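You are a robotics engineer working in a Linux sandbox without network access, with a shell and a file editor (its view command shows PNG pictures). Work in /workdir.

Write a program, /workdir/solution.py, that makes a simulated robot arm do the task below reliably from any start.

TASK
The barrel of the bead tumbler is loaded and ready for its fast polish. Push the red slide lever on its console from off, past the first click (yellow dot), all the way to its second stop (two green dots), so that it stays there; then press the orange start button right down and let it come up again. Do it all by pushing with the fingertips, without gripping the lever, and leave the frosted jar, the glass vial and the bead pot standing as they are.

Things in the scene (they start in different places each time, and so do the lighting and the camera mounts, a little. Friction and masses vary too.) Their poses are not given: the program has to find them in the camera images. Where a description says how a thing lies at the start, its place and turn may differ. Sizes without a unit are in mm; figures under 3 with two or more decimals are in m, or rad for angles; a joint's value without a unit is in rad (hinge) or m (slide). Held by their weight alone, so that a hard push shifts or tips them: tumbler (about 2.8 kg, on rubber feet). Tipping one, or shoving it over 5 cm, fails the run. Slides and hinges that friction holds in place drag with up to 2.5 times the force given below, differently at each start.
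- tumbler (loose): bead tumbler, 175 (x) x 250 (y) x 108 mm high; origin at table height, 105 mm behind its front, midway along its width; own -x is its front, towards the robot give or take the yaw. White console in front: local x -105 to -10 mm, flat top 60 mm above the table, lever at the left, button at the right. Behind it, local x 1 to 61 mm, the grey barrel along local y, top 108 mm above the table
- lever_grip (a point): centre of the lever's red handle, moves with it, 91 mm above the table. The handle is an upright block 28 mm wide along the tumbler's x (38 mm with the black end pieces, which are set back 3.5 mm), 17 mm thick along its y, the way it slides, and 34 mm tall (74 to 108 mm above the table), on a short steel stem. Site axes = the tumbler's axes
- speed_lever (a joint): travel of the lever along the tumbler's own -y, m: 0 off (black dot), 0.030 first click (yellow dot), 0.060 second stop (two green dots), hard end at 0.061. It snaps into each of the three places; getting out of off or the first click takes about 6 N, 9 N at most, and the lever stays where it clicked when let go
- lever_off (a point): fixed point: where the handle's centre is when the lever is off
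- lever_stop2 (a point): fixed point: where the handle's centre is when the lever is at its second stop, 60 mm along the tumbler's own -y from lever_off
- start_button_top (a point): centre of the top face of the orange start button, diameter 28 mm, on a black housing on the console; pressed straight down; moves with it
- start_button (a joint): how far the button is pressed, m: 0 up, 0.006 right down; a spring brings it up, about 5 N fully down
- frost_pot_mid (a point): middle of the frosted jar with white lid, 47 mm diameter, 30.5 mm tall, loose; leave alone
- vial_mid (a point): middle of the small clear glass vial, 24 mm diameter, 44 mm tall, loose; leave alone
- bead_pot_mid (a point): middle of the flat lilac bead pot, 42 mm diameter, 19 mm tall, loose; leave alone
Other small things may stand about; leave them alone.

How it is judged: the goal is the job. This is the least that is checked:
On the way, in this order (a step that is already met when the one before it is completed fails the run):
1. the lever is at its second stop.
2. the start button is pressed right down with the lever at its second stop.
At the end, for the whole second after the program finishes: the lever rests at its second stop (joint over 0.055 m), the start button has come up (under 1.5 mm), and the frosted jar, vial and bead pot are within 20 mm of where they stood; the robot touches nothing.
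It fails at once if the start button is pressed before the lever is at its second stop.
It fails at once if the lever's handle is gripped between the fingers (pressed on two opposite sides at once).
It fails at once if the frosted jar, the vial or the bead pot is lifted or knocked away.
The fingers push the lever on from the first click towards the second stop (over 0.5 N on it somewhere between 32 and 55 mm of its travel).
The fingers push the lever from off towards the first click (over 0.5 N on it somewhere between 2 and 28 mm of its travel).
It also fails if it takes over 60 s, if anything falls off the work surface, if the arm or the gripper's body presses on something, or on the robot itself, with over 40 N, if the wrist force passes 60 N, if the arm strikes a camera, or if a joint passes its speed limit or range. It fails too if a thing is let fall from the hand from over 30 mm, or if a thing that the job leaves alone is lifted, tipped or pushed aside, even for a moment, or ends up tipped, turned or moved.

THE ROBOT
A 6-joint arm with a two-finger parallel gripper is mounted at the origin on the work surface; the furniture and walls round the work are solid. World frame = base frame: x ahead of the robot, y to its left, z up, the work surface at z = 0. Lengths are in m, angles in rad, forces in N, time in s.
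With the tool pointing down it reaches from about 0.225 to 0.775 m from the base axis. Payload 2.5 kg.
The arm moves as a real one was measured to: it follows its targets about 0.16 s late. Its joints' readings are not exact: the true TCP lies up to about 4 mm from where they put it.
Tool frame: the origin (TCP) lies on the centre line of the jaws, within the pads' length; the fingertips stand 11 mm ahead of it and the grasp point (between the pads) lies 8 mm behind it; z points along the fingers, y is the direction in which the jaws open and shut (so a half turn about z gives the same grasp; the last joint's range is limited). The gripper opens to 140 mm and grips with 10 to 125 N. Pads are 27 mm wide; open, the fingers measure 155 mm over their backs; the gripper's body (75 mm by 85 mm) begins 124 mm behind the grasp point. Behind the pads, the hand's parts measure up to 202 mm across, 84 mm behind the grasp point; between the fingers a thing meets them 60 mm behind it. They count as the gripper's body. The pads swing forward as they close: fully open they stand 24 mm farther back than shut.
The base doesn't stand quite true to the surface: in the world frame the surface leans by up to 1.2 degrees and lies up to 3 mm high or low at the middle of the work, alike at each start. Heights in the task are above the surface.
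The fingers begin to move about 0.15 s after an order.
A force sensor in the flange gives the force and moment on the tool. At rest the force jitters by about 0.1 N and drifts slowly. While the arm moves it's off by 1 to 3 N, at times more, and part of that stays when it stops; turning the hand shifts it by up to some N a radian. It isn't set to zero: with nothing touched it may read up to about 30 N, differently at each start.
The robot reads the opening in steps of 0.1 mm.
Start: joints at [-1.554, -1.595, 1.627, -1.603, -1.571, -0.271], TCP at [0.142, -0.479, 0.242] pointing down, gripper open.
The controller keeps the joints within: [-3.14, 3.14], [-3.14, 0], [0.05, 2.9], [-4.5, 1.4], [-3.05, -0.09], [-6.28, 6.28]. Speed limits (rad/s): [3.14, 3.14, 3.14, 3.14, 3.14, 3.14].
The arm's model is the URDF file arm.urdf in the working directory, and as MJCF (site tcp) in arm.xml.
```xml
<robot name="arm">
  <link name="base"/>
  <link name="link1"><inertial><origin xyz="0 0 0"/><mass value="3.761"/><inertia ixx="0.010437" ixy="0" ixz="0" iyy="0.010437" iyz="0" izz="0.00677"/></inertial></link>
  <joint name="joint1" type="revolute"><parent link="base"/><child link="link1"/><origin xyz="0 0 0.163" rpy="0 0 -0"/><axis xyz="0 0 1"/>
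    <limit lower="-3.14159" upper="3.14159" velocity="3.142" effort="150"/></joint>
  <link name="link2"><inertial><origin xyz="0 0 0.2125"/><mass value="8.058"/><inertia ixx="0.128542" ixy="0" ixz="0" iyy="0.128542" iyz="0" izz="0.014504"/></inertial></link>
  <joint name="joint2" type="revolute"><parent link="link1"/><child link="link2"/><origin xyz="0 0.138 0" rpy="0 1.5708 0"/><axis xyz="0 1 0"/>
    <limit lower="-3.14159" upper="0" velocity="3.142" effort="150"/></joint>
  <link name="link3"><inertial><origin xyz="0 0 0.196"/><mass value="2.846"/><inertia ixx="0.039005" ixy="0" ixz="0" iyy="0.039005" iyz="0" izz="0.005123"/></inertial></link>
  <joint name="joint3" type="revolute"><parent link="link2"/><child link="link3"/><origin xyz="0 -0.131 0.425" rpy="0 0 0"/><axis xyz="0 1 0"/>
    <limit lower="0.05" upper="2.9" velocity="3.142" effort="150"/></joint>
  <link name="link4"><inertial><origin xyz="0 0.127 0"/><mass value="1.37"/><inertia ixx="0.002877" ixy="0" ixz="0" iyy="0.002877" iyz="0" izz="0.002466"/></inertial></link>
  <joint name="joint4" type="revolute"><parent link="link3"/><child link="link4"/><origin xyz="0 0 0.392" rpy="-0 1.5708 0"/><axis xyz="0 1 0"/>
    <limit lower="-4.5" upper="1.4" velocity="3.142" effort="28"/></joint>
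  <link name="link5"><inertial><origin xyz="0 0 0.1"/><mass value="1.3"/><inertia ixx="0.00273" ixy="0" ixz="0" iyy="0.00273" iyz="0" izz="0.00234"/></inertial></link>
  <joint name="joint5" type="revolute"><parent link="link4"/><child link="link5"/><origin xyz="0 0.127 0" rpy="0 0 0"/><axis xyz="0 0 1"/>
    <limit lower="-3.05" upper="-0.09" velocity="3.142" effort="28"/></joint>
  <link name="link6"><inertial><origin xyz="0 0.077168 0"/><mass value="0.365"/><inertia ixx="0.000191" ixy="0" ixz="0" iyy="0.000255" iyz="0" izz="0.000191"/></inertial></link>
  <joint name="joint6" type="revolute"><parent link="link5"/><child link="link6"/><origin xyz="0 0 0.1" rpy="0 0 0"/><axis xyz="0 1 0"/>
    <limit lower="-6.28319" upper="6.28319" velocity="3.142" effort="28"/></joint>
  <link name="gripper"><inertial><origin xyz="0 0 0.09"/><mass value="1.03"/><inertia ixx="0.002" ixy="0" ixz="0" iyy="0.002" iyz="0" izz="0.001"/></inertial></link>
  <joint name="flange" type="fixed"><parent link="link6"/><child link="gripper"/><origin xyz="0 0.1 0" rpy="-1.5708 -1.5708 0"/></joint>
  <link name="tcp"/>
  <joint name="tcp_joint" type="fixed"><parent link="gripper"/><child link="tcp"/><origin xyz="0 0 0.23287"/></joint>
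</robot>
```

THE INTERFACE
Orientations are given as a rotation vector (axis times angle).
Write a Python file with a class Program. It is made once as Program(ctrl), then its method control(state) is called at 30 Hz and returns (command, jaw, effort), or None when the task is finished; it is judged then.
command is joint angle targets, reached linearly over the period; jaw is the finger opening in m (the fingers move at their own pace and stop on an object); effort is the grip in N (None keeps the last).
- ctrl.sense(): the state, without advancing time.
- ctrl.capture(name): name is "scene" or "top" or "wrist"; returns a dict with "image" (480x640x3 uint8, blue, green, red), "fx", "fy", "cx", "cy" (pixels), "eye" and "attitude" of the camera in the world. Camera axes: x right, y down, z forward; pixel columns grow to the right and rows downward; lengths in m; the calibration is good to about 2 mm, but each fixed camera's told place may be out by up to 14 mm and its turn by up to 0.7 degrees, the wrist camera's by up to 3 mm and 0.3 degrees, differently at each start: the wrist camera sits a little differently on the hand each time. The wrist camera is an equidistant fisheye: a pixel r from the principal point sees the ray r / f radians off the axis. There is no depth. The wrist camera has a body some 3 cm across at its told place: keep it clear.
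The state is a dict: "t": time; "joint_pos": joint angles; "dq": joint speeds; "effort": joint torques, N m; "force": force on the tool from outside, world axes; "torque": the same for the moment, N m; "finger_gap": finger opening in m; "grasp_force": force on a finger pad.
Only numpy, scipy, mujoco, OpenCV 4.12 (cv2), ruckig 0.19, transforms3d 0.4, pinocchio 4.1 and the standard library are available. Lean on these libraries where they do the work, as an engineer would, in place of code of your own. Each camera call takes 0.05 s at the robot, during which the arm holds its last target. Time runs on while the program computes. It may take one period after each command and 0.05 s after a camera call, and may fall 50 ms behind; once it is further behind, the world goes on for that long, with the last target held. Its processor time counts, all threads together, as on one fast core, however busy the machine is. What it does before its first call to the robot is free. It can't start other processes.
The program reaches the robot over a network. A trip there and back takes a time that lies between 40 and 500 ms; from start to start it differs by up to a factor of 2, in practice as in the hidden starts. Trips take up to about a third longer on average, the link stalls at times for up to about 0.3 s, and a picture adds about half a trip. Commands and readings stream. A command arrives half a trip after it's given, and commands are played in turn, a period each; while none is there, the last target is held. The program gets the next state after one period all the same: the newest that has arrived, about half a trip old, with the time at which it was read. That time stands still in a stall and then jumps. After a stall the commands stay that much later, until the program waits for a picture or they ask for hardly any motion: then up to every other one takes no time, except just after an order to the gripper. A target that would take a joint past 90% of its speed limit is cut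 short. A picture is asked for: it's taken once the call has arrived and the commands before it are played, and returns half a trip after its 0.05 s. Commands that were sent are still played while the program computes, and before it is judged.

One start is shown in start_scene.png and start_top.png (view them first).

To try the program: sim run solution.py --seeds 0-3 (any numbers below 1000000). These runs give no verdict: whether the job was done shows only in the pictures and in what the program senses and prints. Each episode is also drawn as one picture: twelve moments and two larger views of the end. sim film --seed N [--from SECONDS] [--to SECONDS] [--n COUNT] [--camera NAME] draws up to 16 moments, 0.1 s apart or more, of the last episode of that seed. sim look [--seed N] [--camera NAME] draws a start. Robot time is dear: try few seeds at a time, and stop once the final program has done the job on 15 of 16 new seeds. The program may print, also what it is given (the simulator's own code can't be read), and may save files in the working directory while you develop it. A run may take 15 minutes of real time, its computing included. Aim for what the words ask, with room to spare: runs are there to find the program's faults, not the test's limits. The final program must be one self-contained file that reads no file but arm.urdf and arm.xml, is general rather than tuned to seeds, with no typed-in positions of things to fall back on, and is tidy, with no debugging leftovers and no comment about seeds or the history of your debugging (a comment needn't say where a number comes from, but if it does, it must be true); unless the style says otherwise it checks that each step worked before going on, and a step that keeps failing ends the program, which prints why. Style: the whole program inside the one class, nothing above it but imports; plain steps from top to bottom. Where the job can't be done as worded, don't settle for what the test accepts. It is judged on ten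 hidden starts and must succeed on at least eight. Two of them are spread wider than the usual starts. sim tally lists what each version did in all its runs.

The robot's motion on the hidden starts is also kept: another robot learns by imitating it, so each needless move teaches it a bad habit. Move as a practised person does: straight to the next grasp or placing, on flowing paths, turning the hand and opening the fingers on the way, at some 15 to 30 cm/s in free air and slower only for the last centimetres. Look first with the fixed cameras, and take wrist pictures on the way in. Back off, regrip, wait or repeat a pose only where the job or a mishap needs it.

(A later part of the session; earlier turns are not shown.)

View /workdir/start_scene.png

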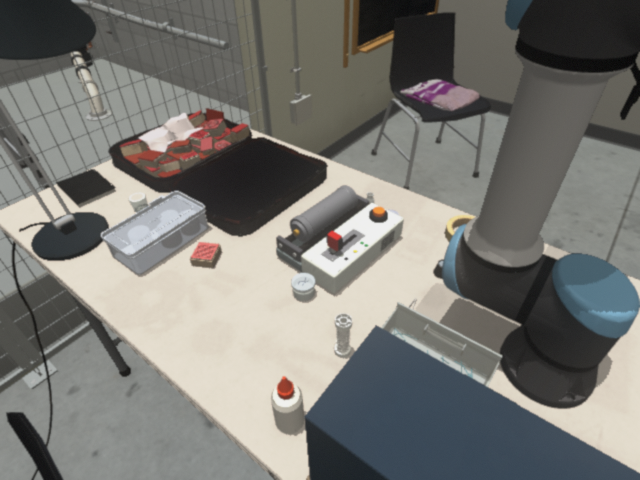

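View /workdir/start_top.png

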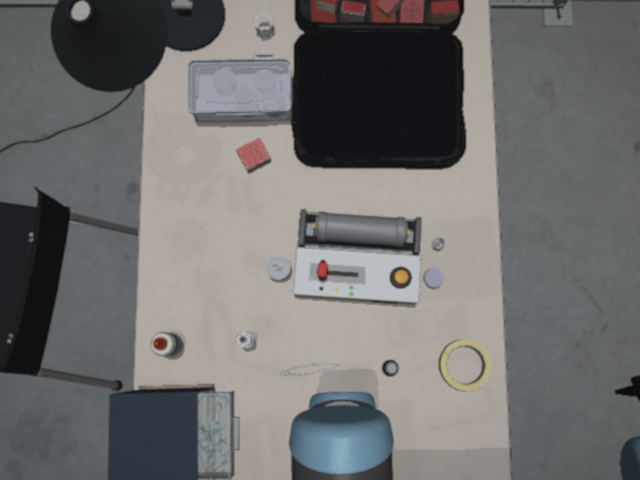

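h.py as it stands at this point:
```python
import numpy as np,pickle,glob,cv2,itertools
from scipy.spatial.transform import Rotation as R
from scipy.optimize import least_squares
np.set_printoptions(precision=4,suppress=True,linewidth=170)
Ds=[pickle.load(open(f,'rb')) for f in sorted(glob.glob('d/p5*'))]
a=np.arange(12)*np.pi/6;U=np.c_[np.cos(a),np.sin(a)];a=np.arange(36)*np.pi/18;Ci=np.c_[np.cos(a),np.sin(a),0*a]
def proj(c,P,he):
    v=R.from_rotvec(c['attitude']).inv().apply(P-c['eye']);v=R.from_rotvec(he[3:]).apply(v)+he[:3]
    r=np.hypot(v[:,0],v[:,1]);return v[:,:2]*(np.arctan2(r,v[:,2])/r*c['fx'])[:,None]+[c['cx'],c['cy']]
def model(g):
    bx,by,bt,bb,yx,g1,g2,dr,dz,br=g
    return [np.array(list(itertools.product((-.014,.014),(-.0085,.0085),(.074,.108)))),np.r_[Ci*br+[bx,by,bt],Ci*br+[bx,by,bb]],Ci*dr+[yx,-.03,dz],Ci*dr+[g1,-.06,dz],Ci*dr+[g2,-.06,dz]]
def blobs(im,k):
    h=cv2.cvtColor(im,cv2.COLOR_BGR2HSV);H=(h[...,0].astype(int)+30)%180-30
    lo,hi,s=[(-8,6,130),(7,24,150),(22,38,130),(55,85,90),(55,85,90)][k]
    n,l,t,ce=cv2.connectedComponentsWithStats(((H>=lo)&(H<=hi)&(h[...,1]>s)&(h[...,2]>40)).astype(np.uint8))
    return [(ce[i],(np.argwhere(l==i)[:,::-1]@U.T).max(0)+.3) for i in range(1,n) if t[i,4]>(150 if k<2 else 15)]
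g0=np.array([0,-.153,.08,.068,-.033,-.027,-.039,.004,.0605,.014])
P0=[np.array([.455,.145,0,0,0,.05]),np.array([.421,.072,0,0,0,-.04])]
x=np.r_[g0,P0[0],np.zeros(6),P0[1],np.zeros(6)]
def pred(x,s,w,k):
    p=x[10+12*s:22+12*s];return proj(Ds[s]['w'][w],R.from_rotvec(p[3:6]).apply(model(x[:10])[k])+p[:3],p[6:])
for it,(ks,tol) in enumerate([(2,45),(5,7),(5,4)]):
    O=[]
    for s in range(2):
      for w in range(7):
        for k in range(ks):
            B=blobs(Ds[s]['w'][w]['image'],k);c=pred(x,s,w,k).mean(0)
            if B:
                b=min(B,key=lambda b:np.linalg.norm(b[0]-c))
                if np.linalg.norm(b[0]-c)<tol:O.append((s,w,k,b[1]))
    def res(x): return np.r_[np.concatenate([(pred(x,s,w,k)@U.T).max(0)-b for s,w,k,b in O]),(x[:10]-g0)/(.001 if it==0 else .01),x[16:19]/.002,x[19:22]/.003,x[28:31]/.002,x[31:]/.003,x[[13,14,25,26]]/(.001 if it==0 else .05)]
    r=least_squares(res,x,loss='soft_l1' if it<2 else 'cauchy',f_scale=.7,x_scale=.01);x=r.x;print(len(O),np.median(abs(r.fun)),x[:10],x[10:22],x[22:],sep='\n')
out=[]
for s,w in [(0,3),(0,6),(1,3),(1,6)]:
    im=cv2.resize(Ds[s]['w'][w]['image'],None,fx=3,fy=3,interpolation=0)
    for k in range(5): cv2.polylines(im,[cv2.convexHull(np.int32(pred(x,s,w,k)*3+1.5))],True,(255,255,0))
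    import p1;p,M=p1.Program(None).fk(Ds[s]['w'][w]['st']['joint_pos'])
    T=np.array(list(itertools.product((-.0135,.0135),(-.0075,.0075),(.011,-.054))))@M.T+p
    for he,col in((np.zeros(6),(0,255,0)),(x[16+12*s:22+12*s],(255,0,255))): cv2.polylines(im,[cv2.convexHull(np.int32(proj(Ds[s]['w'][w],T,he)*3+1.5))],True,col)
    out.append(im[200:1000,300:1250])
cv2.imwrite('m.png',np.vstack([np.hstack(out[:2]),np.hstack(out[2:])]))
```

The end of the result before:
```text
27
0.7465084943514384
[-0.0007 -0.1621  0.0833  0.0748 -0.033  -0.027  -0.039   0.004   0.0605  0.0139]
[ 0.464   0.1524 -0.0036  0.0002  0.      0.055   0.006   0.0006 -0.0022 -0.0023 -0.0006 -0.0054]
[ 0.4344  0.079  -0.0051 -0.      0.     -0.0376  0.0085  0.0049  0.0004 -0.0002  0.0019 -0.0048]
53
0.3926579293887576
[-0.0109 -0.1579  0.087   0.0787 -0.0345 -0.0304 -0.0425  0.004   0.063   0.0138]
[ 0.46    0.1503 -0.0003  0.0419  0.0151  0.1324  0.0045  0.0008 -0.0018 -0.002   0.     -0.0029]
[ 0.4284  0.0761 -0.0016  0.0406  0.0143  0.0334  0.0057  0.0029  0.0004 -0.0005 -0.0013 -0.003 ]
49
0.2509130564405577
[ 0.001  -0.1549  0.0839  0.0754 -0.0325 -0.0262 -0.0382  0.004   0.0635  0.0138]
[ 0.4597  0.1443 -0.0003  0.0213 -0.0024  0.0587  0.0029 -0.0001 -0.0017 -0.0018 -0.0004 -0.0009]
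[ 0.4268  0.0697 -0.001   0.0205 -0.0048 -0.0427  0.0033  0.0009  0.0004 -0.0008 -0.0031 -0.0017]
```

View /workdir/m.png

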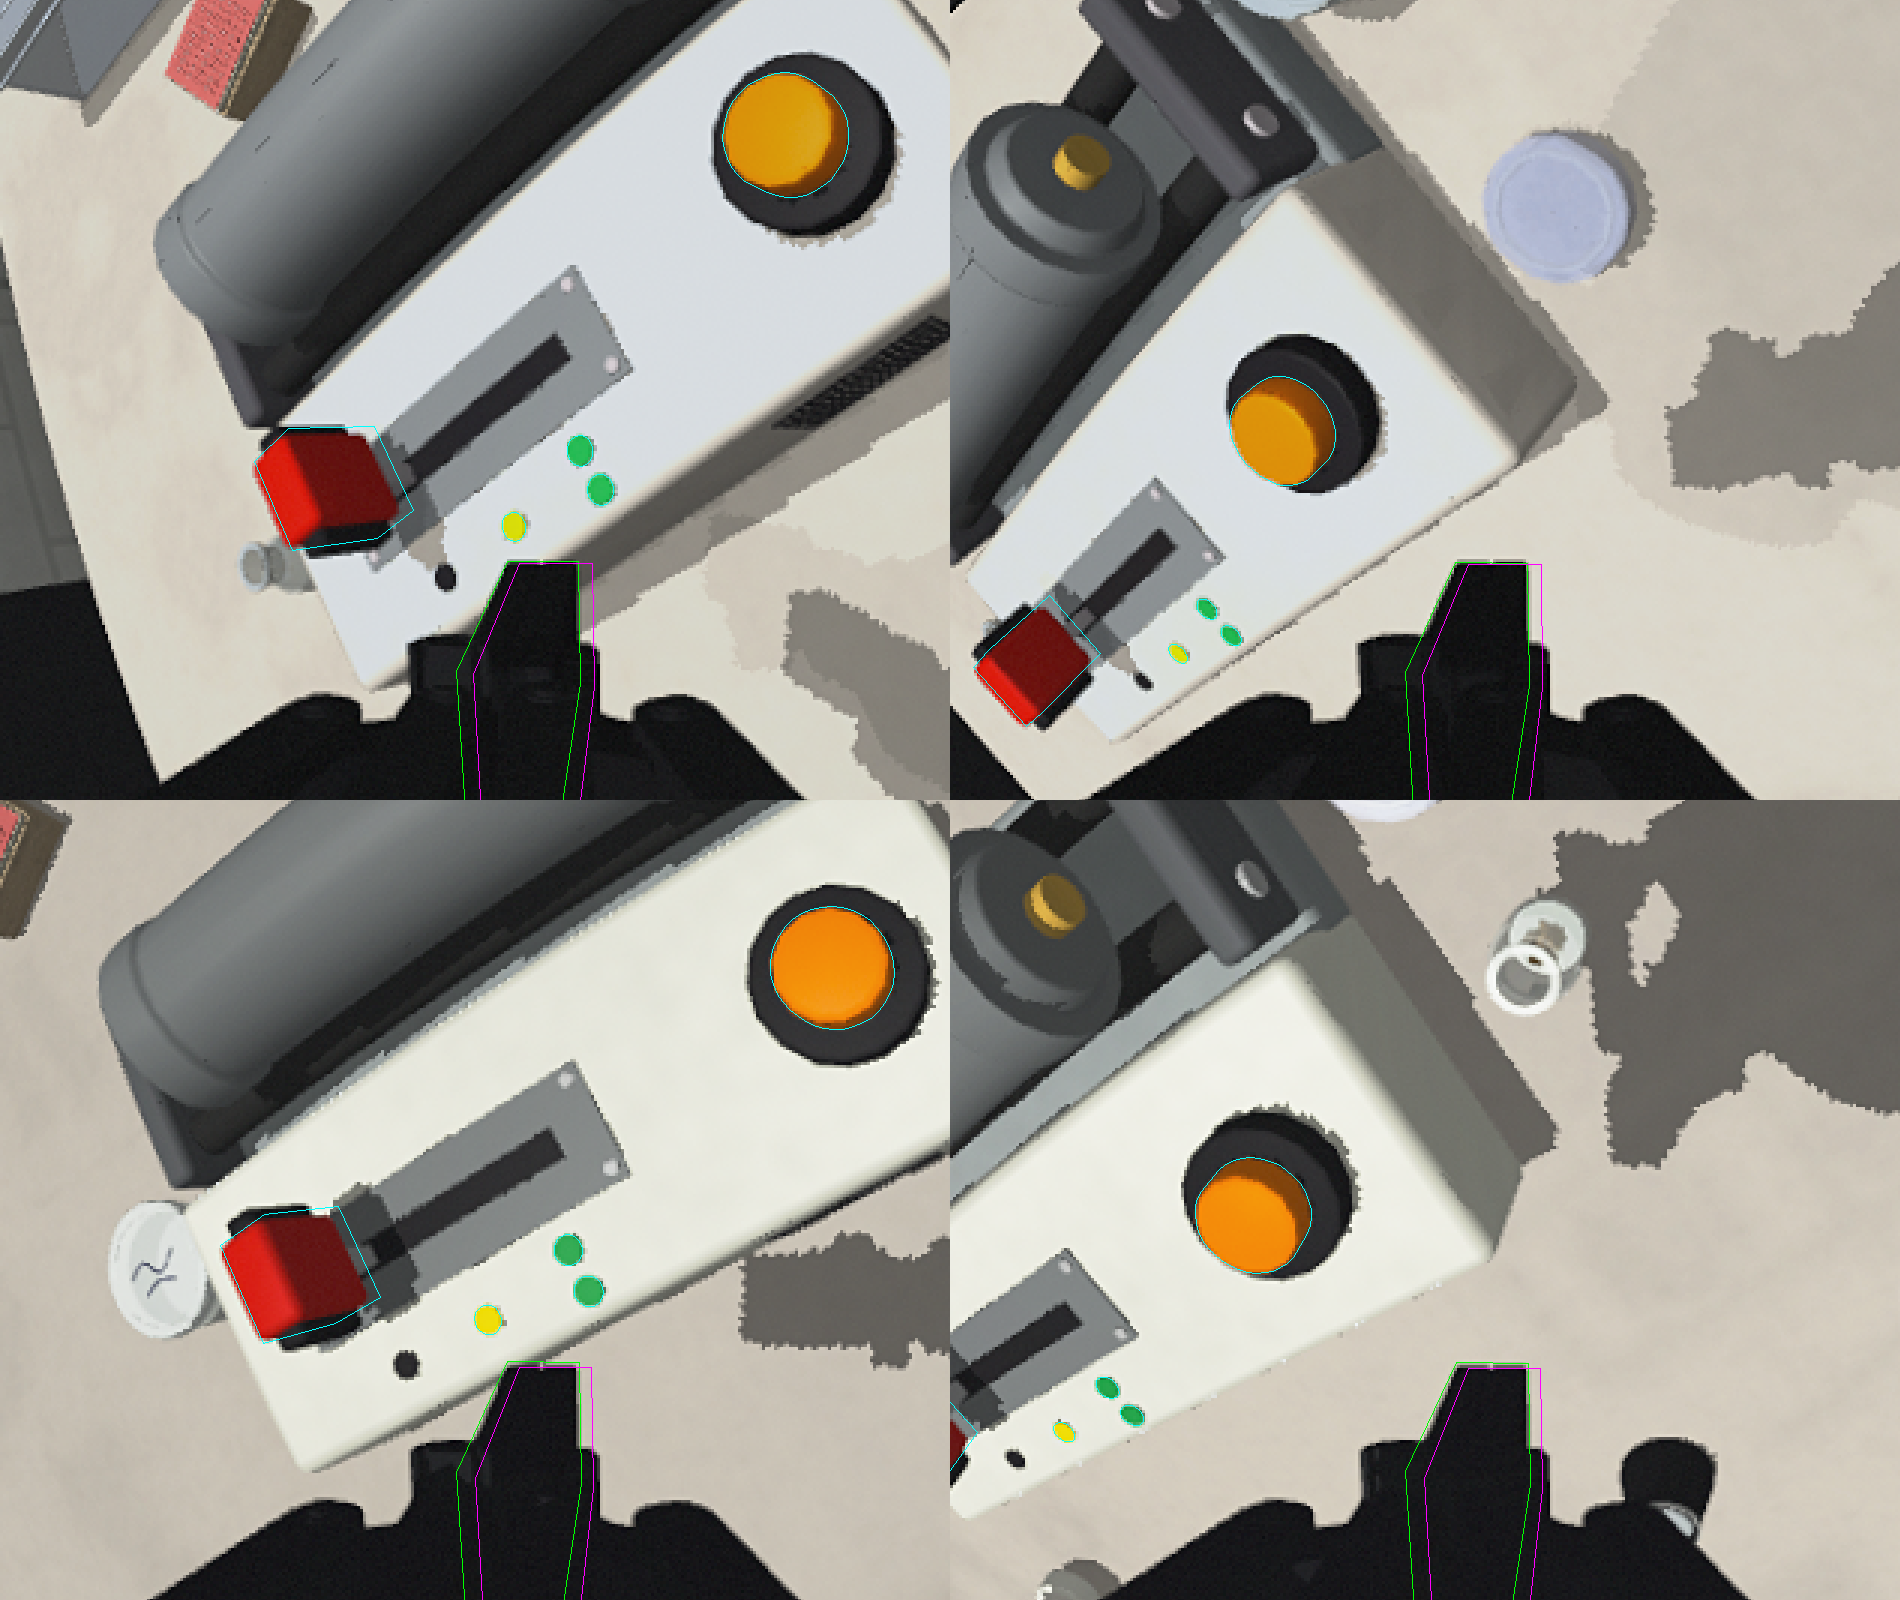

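```bash
cd /workdir; sed -i 's/dr,dz,br=g/h0,h1,hy=g;dr=.004;dz=.0605;br=.0138/; s/(-.0085,.0085),(.074,.108)/(-hy,hy),(h0,h1)/; s/^g0=.*/g0=np.array([0,-.155,.081,.072,-.033,-.027,-.039,.078,.108,.008])/; s/x\[16:19\]\/.002/x[16:19]\/.0001/; s/x\[28:31\]\/.002/x[28:31]\/.0001/' h.py; python3 h.py | tail -5
```

View /workdir/m.png

```text
49
0.21840562286411114
[ 0.0014 -0.1545  0.0798  0.0712 -0.0319 -0.0257 -0.0376  0.0764  0.1064  0.0061]
[ 0.4562  0.1388  0.0021  0.0098  0.0028  0.0614  0.     -0.     -0.     -0.0009 -0.0054 -0.0005]
[ 0.4237  0.0665  0.0016  0.0121  0.0014 -0.043   0.      0.      0.     -0.0012 -0.0027 -0.0019]
```

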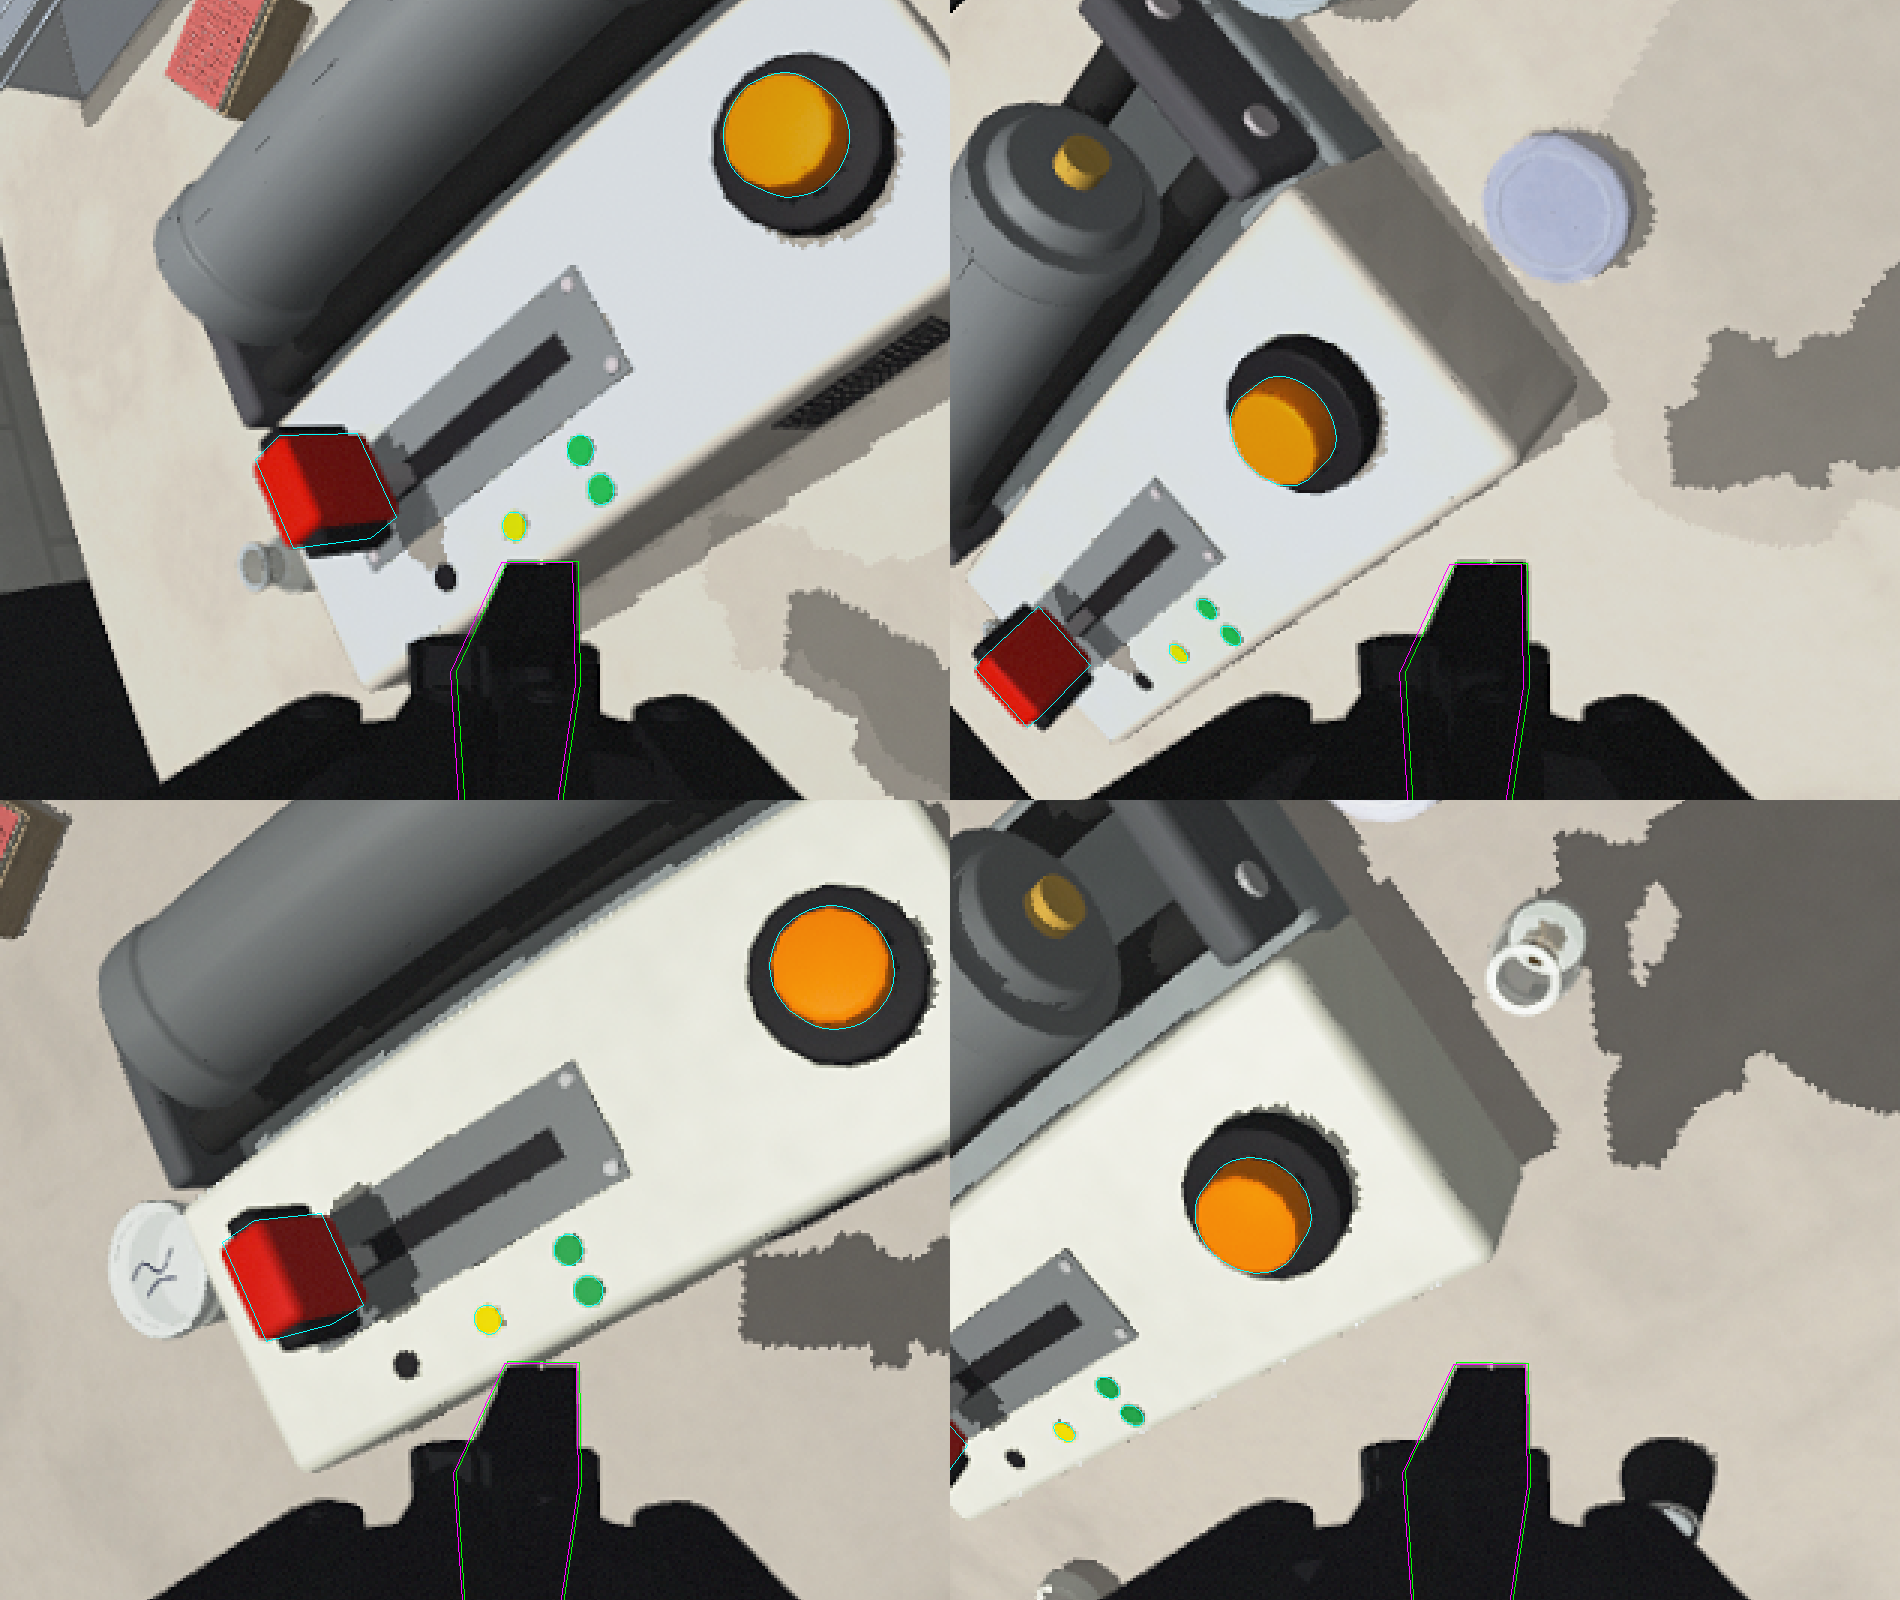

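```bash
cd /workdir; cat > solution.py <<'E'
import itertools

import cv2
import mujoco
import numpy as np
import ruckig
from scipy.interpolate import BSpline, interp1d
from scipy.optimize import least_squares
from scipy.spatial.transform import Rotation


class Program:
    """Slides the tumbler's lever to its second stop, then presses start, with the fingers shut.

    The open drawer left of the base stops the shoulder, so joint 1 cannot face the lever.
    The arm stays short of the drawer and the hand leans over to the left instead.

    The console frame has the tumbler's axes; its origin is on the table under the lever's
    off position. Units are m, rad, N and s.
    """

    class Failed(Exception):
        """A step that cannot be completed."""

    PERIOD = 1 / 30
    GRIP = 60

    # Arm dimensions; HAND runs from the wrist's centre to the shut fingertips.
    SHOULDER, UPPER_ARM, FOREARM, SIDE_OFFSET, WRIST, HAND = 0.163, 0.425, 0.392, 0.134, 0.1, 0.34387
    TIP_AHEAD = 0.011
    TIP_HALF = np.array([0.0135, 0.0075])
    # The spot on a finger's back that bears on the handle, from the fingertips in tool axes.
    HOOK = np.array([0, 0.0075, -0.016])

    # The table's lean as a rotation vector, and the console's parts in its own frame.
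    LEAN = (0.011, 0.002, 0)
    HANDLE_EDGE = np.array([0, 0.0085, 0.108])
    BUTTON = np.array([0, -0.155, 0.080])
    VIEWPOINT = np.array([-0.08, -0.07, 0.14])
    LEVER_TRAVEL, LEVER_END, BUTTON_TRAVEL = 0.060, 0.061, 0.006
    # Lowest hue, highest hue and least saturation, on OpenCV's scale with red centred on 0.
    COLOURS = {"red": (-8, 5, 115), "orange": (7, 25, 105), "yellow": (22, 40, 120), "green": (55, 85, 90)}

    def __init__(self, ctrl):
        self.ctrl = ctrl
        self.model = mujoco.MjModel.from_xml_path("arm.xml")
        self.data = mujoco.MjData(self.model)
        self.state = self.command = self.origin = self.axes = None
        self.shapes = {
            "red": np.array(list(itertools.product((-0.0135, 0.0135), (-0.007, 0.007), (0.076, 0.1065)))),
            "orange": np.r_[self.ring(self.BUTTON, 0.014), self.ring(self.BUTTON - [0, 0, 0.009], 0.014)],
            "yellow": self.ring([-0.033, -0.03, 0.0605], 0.004),
            "green": np.vstack([self.ring([x, -0.06, 0.0605], 0.004) for x in (-0.027, -0.039)]),
        }
        self.job = self.steps()

    def control(self, state):
        self.state = state
        try:
            self.command = next(self.job)
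        except StopIteration:
            return None
        except self.Failed as reason:
            print("Stopped:", reason)
            return None
        return self.command, 0.0, self.GRIP

    # ---- The job ----

    def steps(self):
        self.command = np.array(self.state["joint_pos"])
        handle_at_off = self.find_console()

        travel = 0.0
        for _ in range(2):
            yield from self.glide([self.leaning_posture(self.VIEWPOINT)])
            self.refine_console(travel)
            yield from self.push_lever(travel)
            travel = self.measure_travel(handle_at_off)
            if abs(travel - self.LEVER_TRAVEL) < 0.008:
                break
        else:
            raise self.Failed(f"the lever stays at {travel * 1000:.0f} mm, not at its second stop")

        for _ in range(2):
            if (yield from self.press_button()):
                break
        else:
            raise self.Failed("the start button did not go right down and spring back")
        print("Done: the lever is at its second stop and start has been pressed.")

    def push_lever(self, travel):
        """Hook the fingertips over the handle, draw it along, and go on to above the button."""
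        edge = self.HANDLE_EDGE - [0, travel, 0]
        base, pitch, room = self.choose_lean(edge + [0, 0.01, 0], self.HOOK)
        if room < 0:
            raise self.Failed("the drawer keeps the lever out of reach")

        def posture(shift):
            return self.lean(self.world(edge + shift), self.HOOK, base, pitch)[0]

        _, back, along = self.tool_pose(posture([0, 0.01, 0]))[1].T @ self.axes
        gap = min(0.012, 0.007 / -back[1])
        behind = np.array([0, gap, 0])
        yield from self.glide([posture(behind - 0.055 * along - 0.004 * back),
                               posture(behind - 0.02 * along - 0.004 * back), posture(behind)], 0.2)

        rest = self.LEVER_END - travel
        marks = np.linspace(-gap, rest + 0.015, 25)
        track = interp1d(marks, posture(np.outer(marks, [0, -1, 0])), axis=0)
        end, _ = yield from self.push(track, self.HOOK, -self.axes[:, 1], rest, speed=0.03, firm=5)

        at_stop = np.array([0, -end, 0])
        yield from self.glide([posture(at_stop - 0.008 * back), posture(at_stop - 0.008 * back + [0, 0, 0.035]),
                               self.button_track()(-0.06), self.button_track()(-0.01)], 0.2)

    def press_button(self):
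        """Press the button to its end and lift off. Returns whether it bottomed and sprang back."""
        track = self.button_track()
        marks = np.linspace(-0.01, self.BUTTON_TRAVEL + 0.008, 5)
        yield from self.glide([track(marks[0])])
        _, bottomed = yield from self.push(interp1d(marks, track(marks), axis=0), np.zeros(3), -self.axes[:, 2],
                                           self.BUTTON_TRAVEL, speed=0.01, firm=8)
        yield from self.glide([track(-0.05)], 0.15)
        return bottomed

    # ---- Seeing ----

    def find_console(self):
        """Place the console from the top camera. Returns where that camera sees the handle."""
        camera = self.ctrl.capture("top")
        pairs = []
        for handle, button in itertools.product(self.spots(camera, "red"), self.spots(camera, "orange")):
            dx, dy, _ = handle - button
            misfit, yaw = abs(np.hypot(dx, dy) + self.BUTTON[1]), np.arctan2(-dx, dy)
            if misfit < 0.012 and abs(yaw) < 1.2 and np.hypot(*button[:2]) < 0.775:
                pairs.append((misfit, yaw, handle))
        if not pairs:
            raise self.Failed("the top camera shows no red handle beside an orange button")
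        _, yaw, handle = min(pairs, key=lambda pair: pair[0])
        self.place_console([handle[0], handle[1], 0, yaw])
        return handle

    def refine_console(self, travel):
        """Fit the console's pose to the outlines of its coloured parts in a wrist picture."""
        camera = self.ctrl.capture("wrist")
        shapes = dict(self.shapes, red=self.shapes["red"] - [0, travel, 0])
        compass = self.ring([0, 0, 0], 1)[::2, :2].T
        pose = np.r_[self.origin, np.arctan2(self.axes[1, 0], self.axes[0, 0])]
        seen = {}

        def outline(colour):
            return self.fisheye(camera, self.world(shapes[colour]))

        def misfit(trial):
            self.place_console(trial)
            return np.concatenate([(outline(colour) @ compass).max(0) - seen[colour] for colour in seen])

        # The large parts come first; they then tell where to look for the dots.
        for colours, radius, share in ((("red", "orange"), 80, 0.4), (("yellow", "green"), 16, 0.15)):
            for colour in colours:
                expected = outline(colour)
                area = cv2.contourArea(cv2.convexHull(np.float32(expected)))
                near = [blob for blob in self.blobs(camera, colour)
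                        if share * area < cv2.contourArea(blob) < 2 * area
                        and np.linalg.norm(blob.mean(0) - expected.mean(0)) < radius]
                near.sort(key=lambda blob: np.linalg.norm(blob.mean(0) - expected.mean(0)))
                if near:
                    seen[colour] = (np.vstack(near[:2 if colour == "green" else 1]) @ compass).max(0)
            if "red" not in seen or "orange" not in seen:
                raise self.Failed("the wrist camera does not show both the handle and the button")
            pose = least_squares(misfit, pose, loss="soft_l1", x_scale=0.01, ftol=1e-4).x
            error = np.median(abs(misfit(pose)))
        if error > 2.5 or abs(pose[2]) > 0.015:
            raise self.Failed("the wrist picture does not match the console")

    def measure_travel(self, handle_at_off):
        """How far the top camera sees the handle from where it first saw it."""
        for handle in self.spots(self.ctrl.capture("top"), "red"):
            across, along, _ = (handle_at_off - handle) @ self.axes
            if abs(across) < 0.02 and -0.02 < along < 0.09:
                return along
        raise self.Failed("the top camera has lost sight of the handle")

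    def spots(self, camera, colour):
        """World places of the patches in a fixed camera that could be the part of this colour."""
        height = self.shapes[colour][:, 2].mean()
        places = []
        for blob in self.blobs(camera, colour):
            moments = cv2.moments(blob)
            u, v = moments["m10"] / moments["m00"], moments["m01"] / moments["m00"]
            ray = Rotation.from_rotvec(camera["attitude"]).apply(
                [(u - camera["cx"]) / camera["fx"], (v - camera["cy"]) / camera["fy"], 1])
            depth = (height - camera["eye"][2]) / ray[2]
            if 200e-6 < moments["m00"] * (depth / camera["fx"]) ** 2 < 1000e-6:
                places.append(camera["eye"] + depth * ray)
        return places

    def blobs(self, camera, colour):
        """Outlines of the patches of one colour."""
        low, high, saturation = self.COLOURS[colour]
        hsv = cv2.cvtColor(camera["image"], cv2.COLOR_BGR2HSV)
        mask = cv2.inRange(hsv, (max(low, 0), saturation, 40), (high, 255, 255))
        if low < 0:
            mask |= cv2.inRange(hsv, (180 + low, saturation, 40), (180, 255, 255))
        contours, _ = cv2.findContours(mask, cv2.RETR_EXTERNAL, cv2.CHAIN_APPROX_NONE)
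        return [contour[:, 0] for contour in contours if cv2.contourArea(contour) > 8]

    @staticmethod
    def fisheye(camera, points):
        rays = (points - camera["eye"]) @ Rotation.from_rotvec(camera["attitude"]).as_matrix()
        off_axis = np.hypot(rays[:, :1], rays[:, 1:2])
        scale = camera["fx"] * np.arctan2(off_axis, rays[:, 2:]) / off_axis
        return rays[:, :2] * scale + [camera["cx"], camera["cy"]]

    @staticmethod
    def ring(centre, radius):
        angles = np.linspace(0, 2 * np.pi, 24, endpoint=False)
        return centre + radius * np.c_[np.cos(angles), np.sin(angles), np.zeros(24)]

    def place_console(self, pose):
        self.origin = np.array(pose[:3])
        self.axes = (Rotation.from_rotvec(self.LEAN) * Rotation.from_rotvec([0, 0, pose[3]])).as_matrix()

    def world(self, points):
        return self.origin + np.asarray(points) @ self.axes.T

    # ---- Postures ----

    def tool_pose(self, joints):
        """Place of the shut fingertips, and the tool's axes."""
        self.data.qpos[:] = joints
        mujoco.mj_kinematics(self.model, self.data)
        axes = self.data.site("tcp").xmat.reshape(3, 3).copy()
        return self.data.site("tcp").xpos + self.TIP_AHEAD * axes[:, 2], axes

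    def lean(self, target, spot, base, pitch):
        """Joints that put a spot of the fingers on target, and the direction of the fingers.

        Joint 1 is held at base; the hand is pitched away from the base by pitch and leans
        sideways as far as it must. The pads' width stays in line with the handle's.
        Arguments may be arrays; what is out of reach comes out as NaN.
        """
        base, pitch = np.asarray(base)[..., None], np.asarray(pitch)[..., None]
        x, y, up = np.eye(3)
        ahead, left = np.cos(base) * x + np.sin(base) * y, np.cos(base) * y - np.sin(base) * x
        link = np.cos(pitch) * ahead + np.sin(pitch) * up

        def dot(a, b):
            return np.sum(a * b, axis=-1, keepdims=True)

        with np.errstate(invalid="ignore"):
            length, centre = self.HAND + spot[2], target
            for _ in range(3):
                tilt = np.arcsin((dot(centre, left) - self.SIDE_OFFSET) / length)
                along = np.sin(tilt) * left + np.cos(tilt) * np.cross(left, link)
                across = np.cross(along, self.axes[:, 0])
                across /= np.sqrt(dot(across, across))
                width = np.cross(across, along)
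                centre = target - spot[0] * width - spot[1] * across
            wrist = centre - length * along - self.WRIST * link - self.SHOULDER * up
            out, high = dot(wrist, ahead), dot(wrist, up)
            upper, fore = self.UPPER_ARM, self.FOREARM
            elbow = np.arccos((out ** 2 + high ** 2 - upper ** 2 - fore ** 2) / (2 * upper * fore))
        shoulder = -np.arctan2(high, out) - np.arctan2(fore * np.sin(elbow), upper + fore * np.cos(elbow))
        roll = np.arctan2(dot(np.cross(link, width), along), dot(link, width))
        joints = base, shoulder, elbow, -np.pi / 2 - pitch - shoulder - elbow, tilt - np.pi / 2, roll
        return np.concatenate(np.broadcast_arrays(*joints), axis=-1), along

    def choose_lean(self, point, spot):
        """The base angle and pitch that leave most room at a console point, and that room.

        Each kind of room counts 0 at its limit and 1 where it is ample.
        """
        base, pitch = (grid.ravel() for grid in np.meshgrid(
            np.r_[np.arange(-1.1, -0.76, 0.03), np.arange(-0.76, -0.6, 0.005)], np.arange(-1, 0.4, 0.04)))
        joints, along = self.lean(self.world(point), spot, base, pitch)
        shoulder, elbow = joints[:, 1], joints[:, 2]
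        base_at_drawer = -0.63 + 0.09 * (shoulder + 1.45)
        wrist_out = self.UPPER_ARM * np.cos(shoulder) + self.FOREARM * np.cos(shoulder + elbow)
        slope = np.arctan2(-along[:, 2], along @ self.axes[:, 1])
        room = np.nan_to_num(np.min([(base_at_drawer - 0.015 - base) / 0.06,
                                     (2.79 - elbow) / 0.2,
                                     (wrist_out - 0.135) / 0.05,
                                     (slope - 0.33) / 0.6], axis=0), nan=-9)
        best = np.argmax(np.minimum(room, 1) - 0.1 * np.nan_to_num(along[:, 2]))
        return base[best], pitch[best], room[best]

    def leaning_posture(self, point):
        base, pitch, room = self.choose_lean(point, np.zeros(3))
        if room < 0:
            raise self.Failed("the drawer keeps the console out of reach")
        return self.lean(self.world(point), np.zeros(3), base, pitch)[0]

    def button_track(self):
        """Postures by depth below the button's top, with the fingertips' low corner on the button."""
        joints = self.leaning_posture(self.BUTTON)
        slant = -self.tool_pose(joints)[1][2, :2]
        corner = np.r_[self.TIP_HALF * np.clip(slant / 0.15, -1, 1), 0]
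        marks = np.linspace(-0.07, 0.02, 19)
        targets = self.world(self.BUTTON - np.outer(marks, [0, 0, 1]))
        return interp1d(marks, self.lean(targets, corner, joints[0], -np.pi / 2 - joints[1:4].sum())[0], axis=0)

    # ---- Moving ----

    def glide(self, postures, speed=0.29):
        """One smooth move to the last posture, rounding off the ones before it."""
        points = np.array([self.command, *postures])
        if abs(points - self.command).max() < 1e-4:
            return
        degree = min(2, len(postures))
        knots = np.r_[np.zeros(degree), np.linspace(0, 1, len(points) - degree + 1), np.ones(degree)]
        path = BSpline(knots, points, degree)(np.linspace(0, 1, 40 * len(postures)))
        tips = np.array([self.tool_pose(joints)[0] for joints in path])
        strides = np.maximum(np.linalg.norm(np.diff(tips, axis=0), axis=1),
                             0.22 * abs(np.diff(path, axis=0)).max(1))
        marks = np.r_[0, np.cumsum(strides)]
        track = interp1d(marks, path, axis=0, fill_value="extrapolate")

        move, timing = ruckig.InputParameter(1), ruckig.Trajectory(1)
        move.current_position, move.target_position = [0], [marks[-1]]
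        move.max_velocity, move.max_acceleration, move.max_jerk = [speed], [0.6], [4]
        ruckig.Ruckig(1).calculate(move, timing)
        for time in np.arange(0, timing.duration, self.PERIOD) + self.PERIOD:
            yield track(timing.at_time(time)[0][0])

    def push(self, track, spot, direction, travel, speed, firm):
        """Follow a straight track until a part with this much travel is felt at its hard end.

        The track gives postures by distance from where the part should first be touched.
        Returns the distance gone and whether the hard end was felt.
        """
        def place(joints):
            tip, axes = self.tool_pose(joints)
            return (tip + axes @ spot) @ direction

        zero, distance, pace, touch = place(track(0)), track.x[0], 0.0, None
        unloaded = [self.state["force"]]
        while distance < track.x[-1]:
            reached = place(self.state["joint_pos"]) - zero
            if distance < track.x[0] + 0.002 or reached < track.x[0] + 0.002:
                unloaded.append(self.state["force"])
            force = self.state["force"] - np.median(unloaded[-5:], axis=0)
            resistance = -force @ direction
            if touch is None and resistance > 1.5:
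                touch = reached
            end = travel + (touch or 0)
            if resistance > firm and reached > end - 0.004:
                return distance, True
            if np.linalg.norm(force) > 30:
                break
            pace = min(pace + 0.2 * self.PERIOD, np.clip(5 * (end - distance), 0.002, speed))
            distance = min(distance + pace * self.PERIOD, track.x[-1])
            yield track(distance)
        return distance, False
E
cat > devtail.py <<'E'

import pickle as _pk
_P=Program
class Program(_P):
    def __init__(s,c):
        s.log=[];s.pics=[];s.tag='';s.pushes=[];s.notes={}
        class C:
            def capture(_,n):
                r=c.capture(n);s.pics.append((n,r,s.command));return r
            def sense(_): return c.sense()
        super().__init__(C())
    def push(s,track,spot,direction,*a,**k):
        i=len(s.log);s.pushes.append([i,None,track(0),spot,direction]);r=yield from super().push(track,spot,direction,*a,**k);s.pushes[-1][1]=len(s.log);print('push',r,'t',s.log[i][0]['t'],s.state['t']);return r
    def find_console(s):
        r=super().find_console();s.key='%d_%d'%(r[0]*1000,r[1]*1000);print('key',s.key);s.f=open('d/r_%s.log'%s.key,'wb');return r
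    def refine_console(s,*a):
        super().refine_console(*a);print('origin',s.origin.round(4),'yaw',round(np.arctan2(s.axes[1,0],s.axes[0,0]),3))
    def measure_travel(s,*a):
        r=super().measure_travel(*a);print('travel',round(r,4));return r
    def control(s,st):
        r=super().control(st);s.log.append((st,s.command))
        if hasattr(s,'f'):
            _pk.dump((st,s.command,s.pushes,s.origin,s.axes),s.f);s.f.flush()
            if r is None:
                for n in('top','scene'): s.ctrl.capture(n)
                _pk.dump(s.pics,open('d/r_%s.pics'%s.key,'wb'))
        return r
E
cat > off.py <<'E'
# offline kinematic rehearsal with capsule clearances
import numpy as np,itertools,sys,time
from solution import Program
np.set_printoptions(precision=3,suppress=True,linewidth=200)
Q0=np.array([-1.554,-1.595,1.627,-1.603,-1.571,-.271])
def grid(x,y,z): return np.array(list(itertools.product(np.linspace(-x,x,7),np.linspace(-y,y,5),z)))
FIN=grid(.0135,.0075,np.linspace(0,-.06,31))
HND=np.vstack([grid(.0135,.016,[-.05,-.07]),grid(.018,.035,[-.08]),grid(.02,.05,[-.105]),grid(.02,.065,[-.13,-.15]),grid(.0375,.0425,[-.143,-.18,-.22])])
def box(P,lo,hi):
    d=np.maximum(lo-P,P-hi);return np.linalg.norm(np.maximum(d,0),axis=1)+np.minimum(d.max(1),0)
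def seg(a,b,r,n=8): return np.c_[np.linspace(a,b,n),np.full(n,r)]
LINK={2:np.r_[seg([0,0,.1],[0,0,.425],.058,14),seg([0,-.07,.425],[0,.025,.425],.06)],3:np.r_[seg([0,0,0],[0,.06,0],.06),seg([0,0,0],[0,0,.1],.058),seg([0,0,.1],[0,0,.392],.045),seg([0,-.03,.392],[0,.07,.392],.043)],4:seg([0,.127,-.025],[0,.127,.06],.043),5:seg([0,-.025,.1],[0,.12,.1],.043)}
def arm(P):
    return {k:np.c_[v[:,:3]@P.data.xmat[k].reshape(3,3).T+P.data.xpos[k],v[:,3]] for k,v in LINK.items()}
OB={'spool':([.285,.168,0],[.32,.203,.097]),'bottle':([.275,.305,0],[.325,.355,.14]),'drawer':([.06,.18,.16],[.215,.4,.228]),'box':([.72,.09,0],[.85,.31,.085]),'case':([.63,-.25,0],[1.25,.1,.08]),'shade':([.60,.24,.40],[.80,.44,.62]),'lamp':([.8,.27,0],[1.05,.42,.75]),'cam':([.02,.46,.6],[.15,.6,.75]),'topcam':([.2,-.05,1.31],[.36,.12,1.45]),'table':([-1,-1,-1],[2,1,0])}
class O(Program):
    def find_console(s): s.place_console(s.true);s.ph='in';s.trav=0
    def refine_console(s,t): s.ph='app'
    def measure_travel(s,h): return .06
    def push(s,track,spot,d,travel,**k):
        s.ph='push' if travel>.02 else 'press'
        for x in np.linspace(track.x[0],travel,40):
            if travel>.02:s.trav=max(0,x)
            yield track(x)
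        s.ph='out' if travel>.02 else 'end';return travel,True
def run(x,y,yaw,v=False):
    P=O(None);P.true=[x,y,.002,yaw];st={'joint_pos':Q0,'force':np.zeros(3),'t':0};M={};Q=[];T=[]
    def up(k,d):
        if np.min(d)<M.get(k,(9,))[0]: M[k]=(np.min(d),P.ph)
    left=0
    while (r:=P.control(st)) is not None and len(Q)<1500:
        q=r[0];st['joint_pos']=q;Q.append(q);p,A=P.tool_pose(q);T.append(p);L=arm(P)
        f=FIN@A.T+p;h=np.r_[np.c_[HND@A.T+p,np.zeros(len(HND))],[np.r_[p+A@[.073,.021,-.223],.02]]];al=np.vstack([h,*L.values()])
        loc=lambda X:(X[:,:3]-P.origin)@P.axes
        hd=lambda X:np.minimum(box(loc(X)+[0,P.trav,0],[-.014,-.0085,.06],[.014,.0085,.108]),box(loc(X)+[0,P.trav,0],[-.019,-.005,.06],[.019,.005,.108]))
        if P.ph=='out':left+=1
        if P.ph in('in','app') or left>9: up('fh_'+P.ph[:3],hd(f))
        up('armh',hd(al)-al[:,3]);up('btn',box(loc(al),[-.02,-.175,0],[.02,-.135,.08])-al[:,3])
        al=np.r_[al,np.c_[f,0*f[:,0]]]
        up('barrel',box(loc(al),[.048,-.195,0],[.128,.058,.108])-al[:,3]);up('cons',box(loc(al),[-.05,-.195,0],[.128,.058,.06])-al[:,3])
        for k,(lo,hi) in OB.items():
            X=al if k!='drawer' or q[0]<-1.6 else np.vstack([h,L[3],L[4],L[5]]);up(k,box(X[:,:3],lo,hi)-X[:,3])
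        g=np.r_[h,np.c_[f[::9],0*f[::9,0]]]
        for k,X,Y in(('self',np.r_[g,L[4],L[5]],L[2]),('self2',g,L[3])): up(k,np.linalg.norm(X[:,None,:3]-Y[None,:,:3],axis=2)-X[:,3:]-Y[:,3])
        if P.ph=='end':break
        if v and len(Q)%10==0:print(P.ph,q,p)
    Q=np.array(Q)
    if len(Q)<2: return ''
    return 'T%.1f len%.2f v%.2f '%(len(Q)/30,np.linalg.norm(np.diff(T,axis=0),axis=1).sum(),abs(np.diff(Q,axis=0)).max()*30)+' '.join('%s:%d(%s)'%(k,d*1000,ph) for k,(d,ph) in M.items() if d<.03)
if __name__=='__main__':
    D=np.load('d/dist.npy');S=[int(a) for a in sys.argv[1:]] or range(80)
    for s in S: print(D[s],run(*D[s][1:],v=len(S)==1))
E
python3 off.py 6; python3 off.py 0 1 2 3 4 7 8 16 17 21 22 31 35 40 41 43 49 59 61 75 77
```

```text
in [-1.53  -1.608  1.647 -1.603 -1.554 -0.287] [ 0.159 -0.468  0.228]
in [-1.436 -1.661  1.725 -1.605 -1.488 -0.35 ] [ 0.22  -0.417  0.216]
in [-1.322 -1.725  1.82  -1.607 -1.408 -0.427] [ 0.284 -0.346  0.201]
in [-1.205 -1.791  1.916 -1.609 -1.325 -0.505] [ 0.334 -0.264  0.188]
in [-1.086 -1.858  2.015 -1.611 -1.241 -0.585] [ 0.37  -0.176  0.174]
in [-0.963 -1.926  2.116 -1.613 -1.155 -0.666] [ 0.389 -0.082  0.161]
in [-0.84  -1.995  2.219 -1.615 -1.068 -0.749] [0.391 0.013 0.149]
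in [-0.766 -2.037  2.28  -1.616 -1.016 -0.799] [0.384 0.068 0.142]
app [-0.759 -2.04   2.288 -1.62  -1.008 -0.8  ] [0.384 0.073 0.141]
app [-0.735 -2.03   2.381 -1.758 -0.875 -0.721] [0.412 0.105 0.133]
app [-0.705 -1.972  2.548 -2.028 -0.639 -0.59 ] [0.447 0.158 0.125]
app [-0.705 -1.819  2.661 -2.292 -0.486 -0.508] [0.464 0.18  0.111]
push [-0.705 -1.796  2.669 -2.324 -0.474 -0.501] [0.466 0.181 0.109]
push [-0.705 -1.826  2.603 -2.228 -0.555 -0.549] [0.467 0.163 0.107]
push [-0.705 -1.833  2.542 -2.159 -0.627 -0.586] [0.467 0.144 0.106]
push [-0.705 -1.829  2.485 -2.107 -0.693 -0.617] [0.468 0.125 0.105]
out [-0.705 -1.82   2.442 -2.073 -0.742 -0.638] [0.468 0.11  0.104]
out [-0.706 -1.877  2.392 -1.966 -0.735 -0.635] [0.469 0.111 0.134]
out [-0.72  -1.824  2.229 -1.879 -0.89  -0.691] [0.477 0.048 0.144]
out [-0.73  -1.734  2.19  -1.947 -0.999 -0.73 ] [ 0.481 -0.001  0.113]
press [-0.73  -1.713  2.217 -1.994 -1.003 -0.731] [ 0.481 -0.002  0.098]
press [-0.73  -1.708  2.224 -2.007 -1.003 -0.731] [ 0.481 -0.002  0.094]
press [-0.73  -1.702  2.231 -2.02  -1.003 -0.731] [ 0.481 -0.002  0.089]
press [-0.73  -1.695  2.238 -2.033 -1.003 -0.731] [ 0.481 -0.002  0.085]
[6.    0.459 0.148 0.061] T8.3 len1.05 v0.91 armh:8(push) barrel:22(out) cons:13(press) fh_app:6(app) fh_out:16(out)
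[ 0.     0.421  0.072 -0.042] T7.9 len0.97 v0.72 armh:16(push) barrel:23(out) cons:13(press) fh_app:7(app) fh_out:14(out)
[ 1.     0.478  0.167 -0.062] T9.1 len1.09 v0.91 armh:4(app) barrel:21(out) cons:13(press) self:28(app) fh_app:3(app) fh_out:15(out)
[ 2.     0.495  0.165 -0.019] T9.6 len1.10 v0.91 armh:3(push) barrel:22(out) cons:13(press) fh_app:3(app) fh_out:15(out)
[ 3.     0.451  0.133 -0.191] T8.3 len1.05 v0.91 armh:9(push) barrel:21(out) cons:13(press) fh_app:6(app) fh_out:15(out)
[ 4.     0.491  0.069 -0.273] T8.2 len1.01 v0.91 armh:12(app) barrel:22(out) cons:13(press) fh_app:6(app) fh_out:14(out)
[7.    0.458 0.201 0.122] T9.0 len1.10 v1.08 armh:3(app) btn:28(press) barrel:24(out) cons:13(press) self:15(app) fh_app:1(app) fh_out:16(out)
Stopped: the drawer keeps the lever out of reach
[8.    0.414 0.249 0.233] T3.2 len0.73 v0.35 
[16.     0.471  0.029 -0.379] T7.9 len0.97 v0.91 armh:16(app) barrel:29(app) cons:13(press) fh_app:7(app) fh_out:13(out)
[17.     0.449  0.126  0.353] T8.1 len1.02 v0.89 armh:12(app) barrel:23(out) cons:13(press) fh_app:7(app) fh_out:15(out)
Stopped: the drawer keeps the lever out of reach
[21.     0.479  0.197 -0.263] T3.1 len0.72 v0.35 
[22.     0.465 -0.014 -0.402] T7.8 len0.93 v0.67 armh:21(app) cons:13(press) fh_app:7(app) fh_out:12(out)
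[31.     0.484  0.013 -0.434] T7.9 len0.96 v0.91 armh:16(push) barrel:29(push) cons:13(press) fh_app:7(app) fh_out:13(out)
[35.     0.396  0.179  0.302] T8.2 len1.05 v0.82 armh:9(push) barrel:23(out) cons:13(press) fh_app:6(app) fh_out:17(out)
Stopped: the drawer keeps the lever out of reach
[40.     0.517  0.157 -0.437] T3.1 len0.72 v0.35 
[41.     0.396  0.17   0.509] T8.1 len1.03 v0.91 armh:11(push) barrel:26(out) cons:13(press) fh_app:7(app) fh_out:16(out)
[43.     0.417 -0.044  0.169] T7.5 len0.85 v0.60 armh:25(app) cons:13(press) fh_app:7(app) fh_out:10(out)
Stopped: the drawer keeps the lever out of reach
[49.     0.441  0.217  0.281] T3.1 len0.70 v0.36 
[59.     0.386  0.22   0.187] T8.4 len1.09 v0.90 armh:4(app) barrel:23(out) cons:13(press) spool:20(push) fh_app:4(app) fh_out:18(out)
[61.     0.35   0.26   0.387] T8.4 len1.11 v0.89 armh:3(push) btn:25(push) barrel:25(out) cons:13(press) spool:-8(push) bottle:9(app) fh_app:4(app) fh_out:19(out)
[75.     0.409  0.121  0.616] T8.0 len0.99 v0.84 armh:15(push) barrel:25(out) cons:13(press) fh_app:7(app) fh_out:15(out)
[77.     0.419  0.207 -0.002] T8.5 len1.10 v0.91 armh:4(app) barrel:22(out) cons:13(press) fh_app:4(app) fh_out:17(out)
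```

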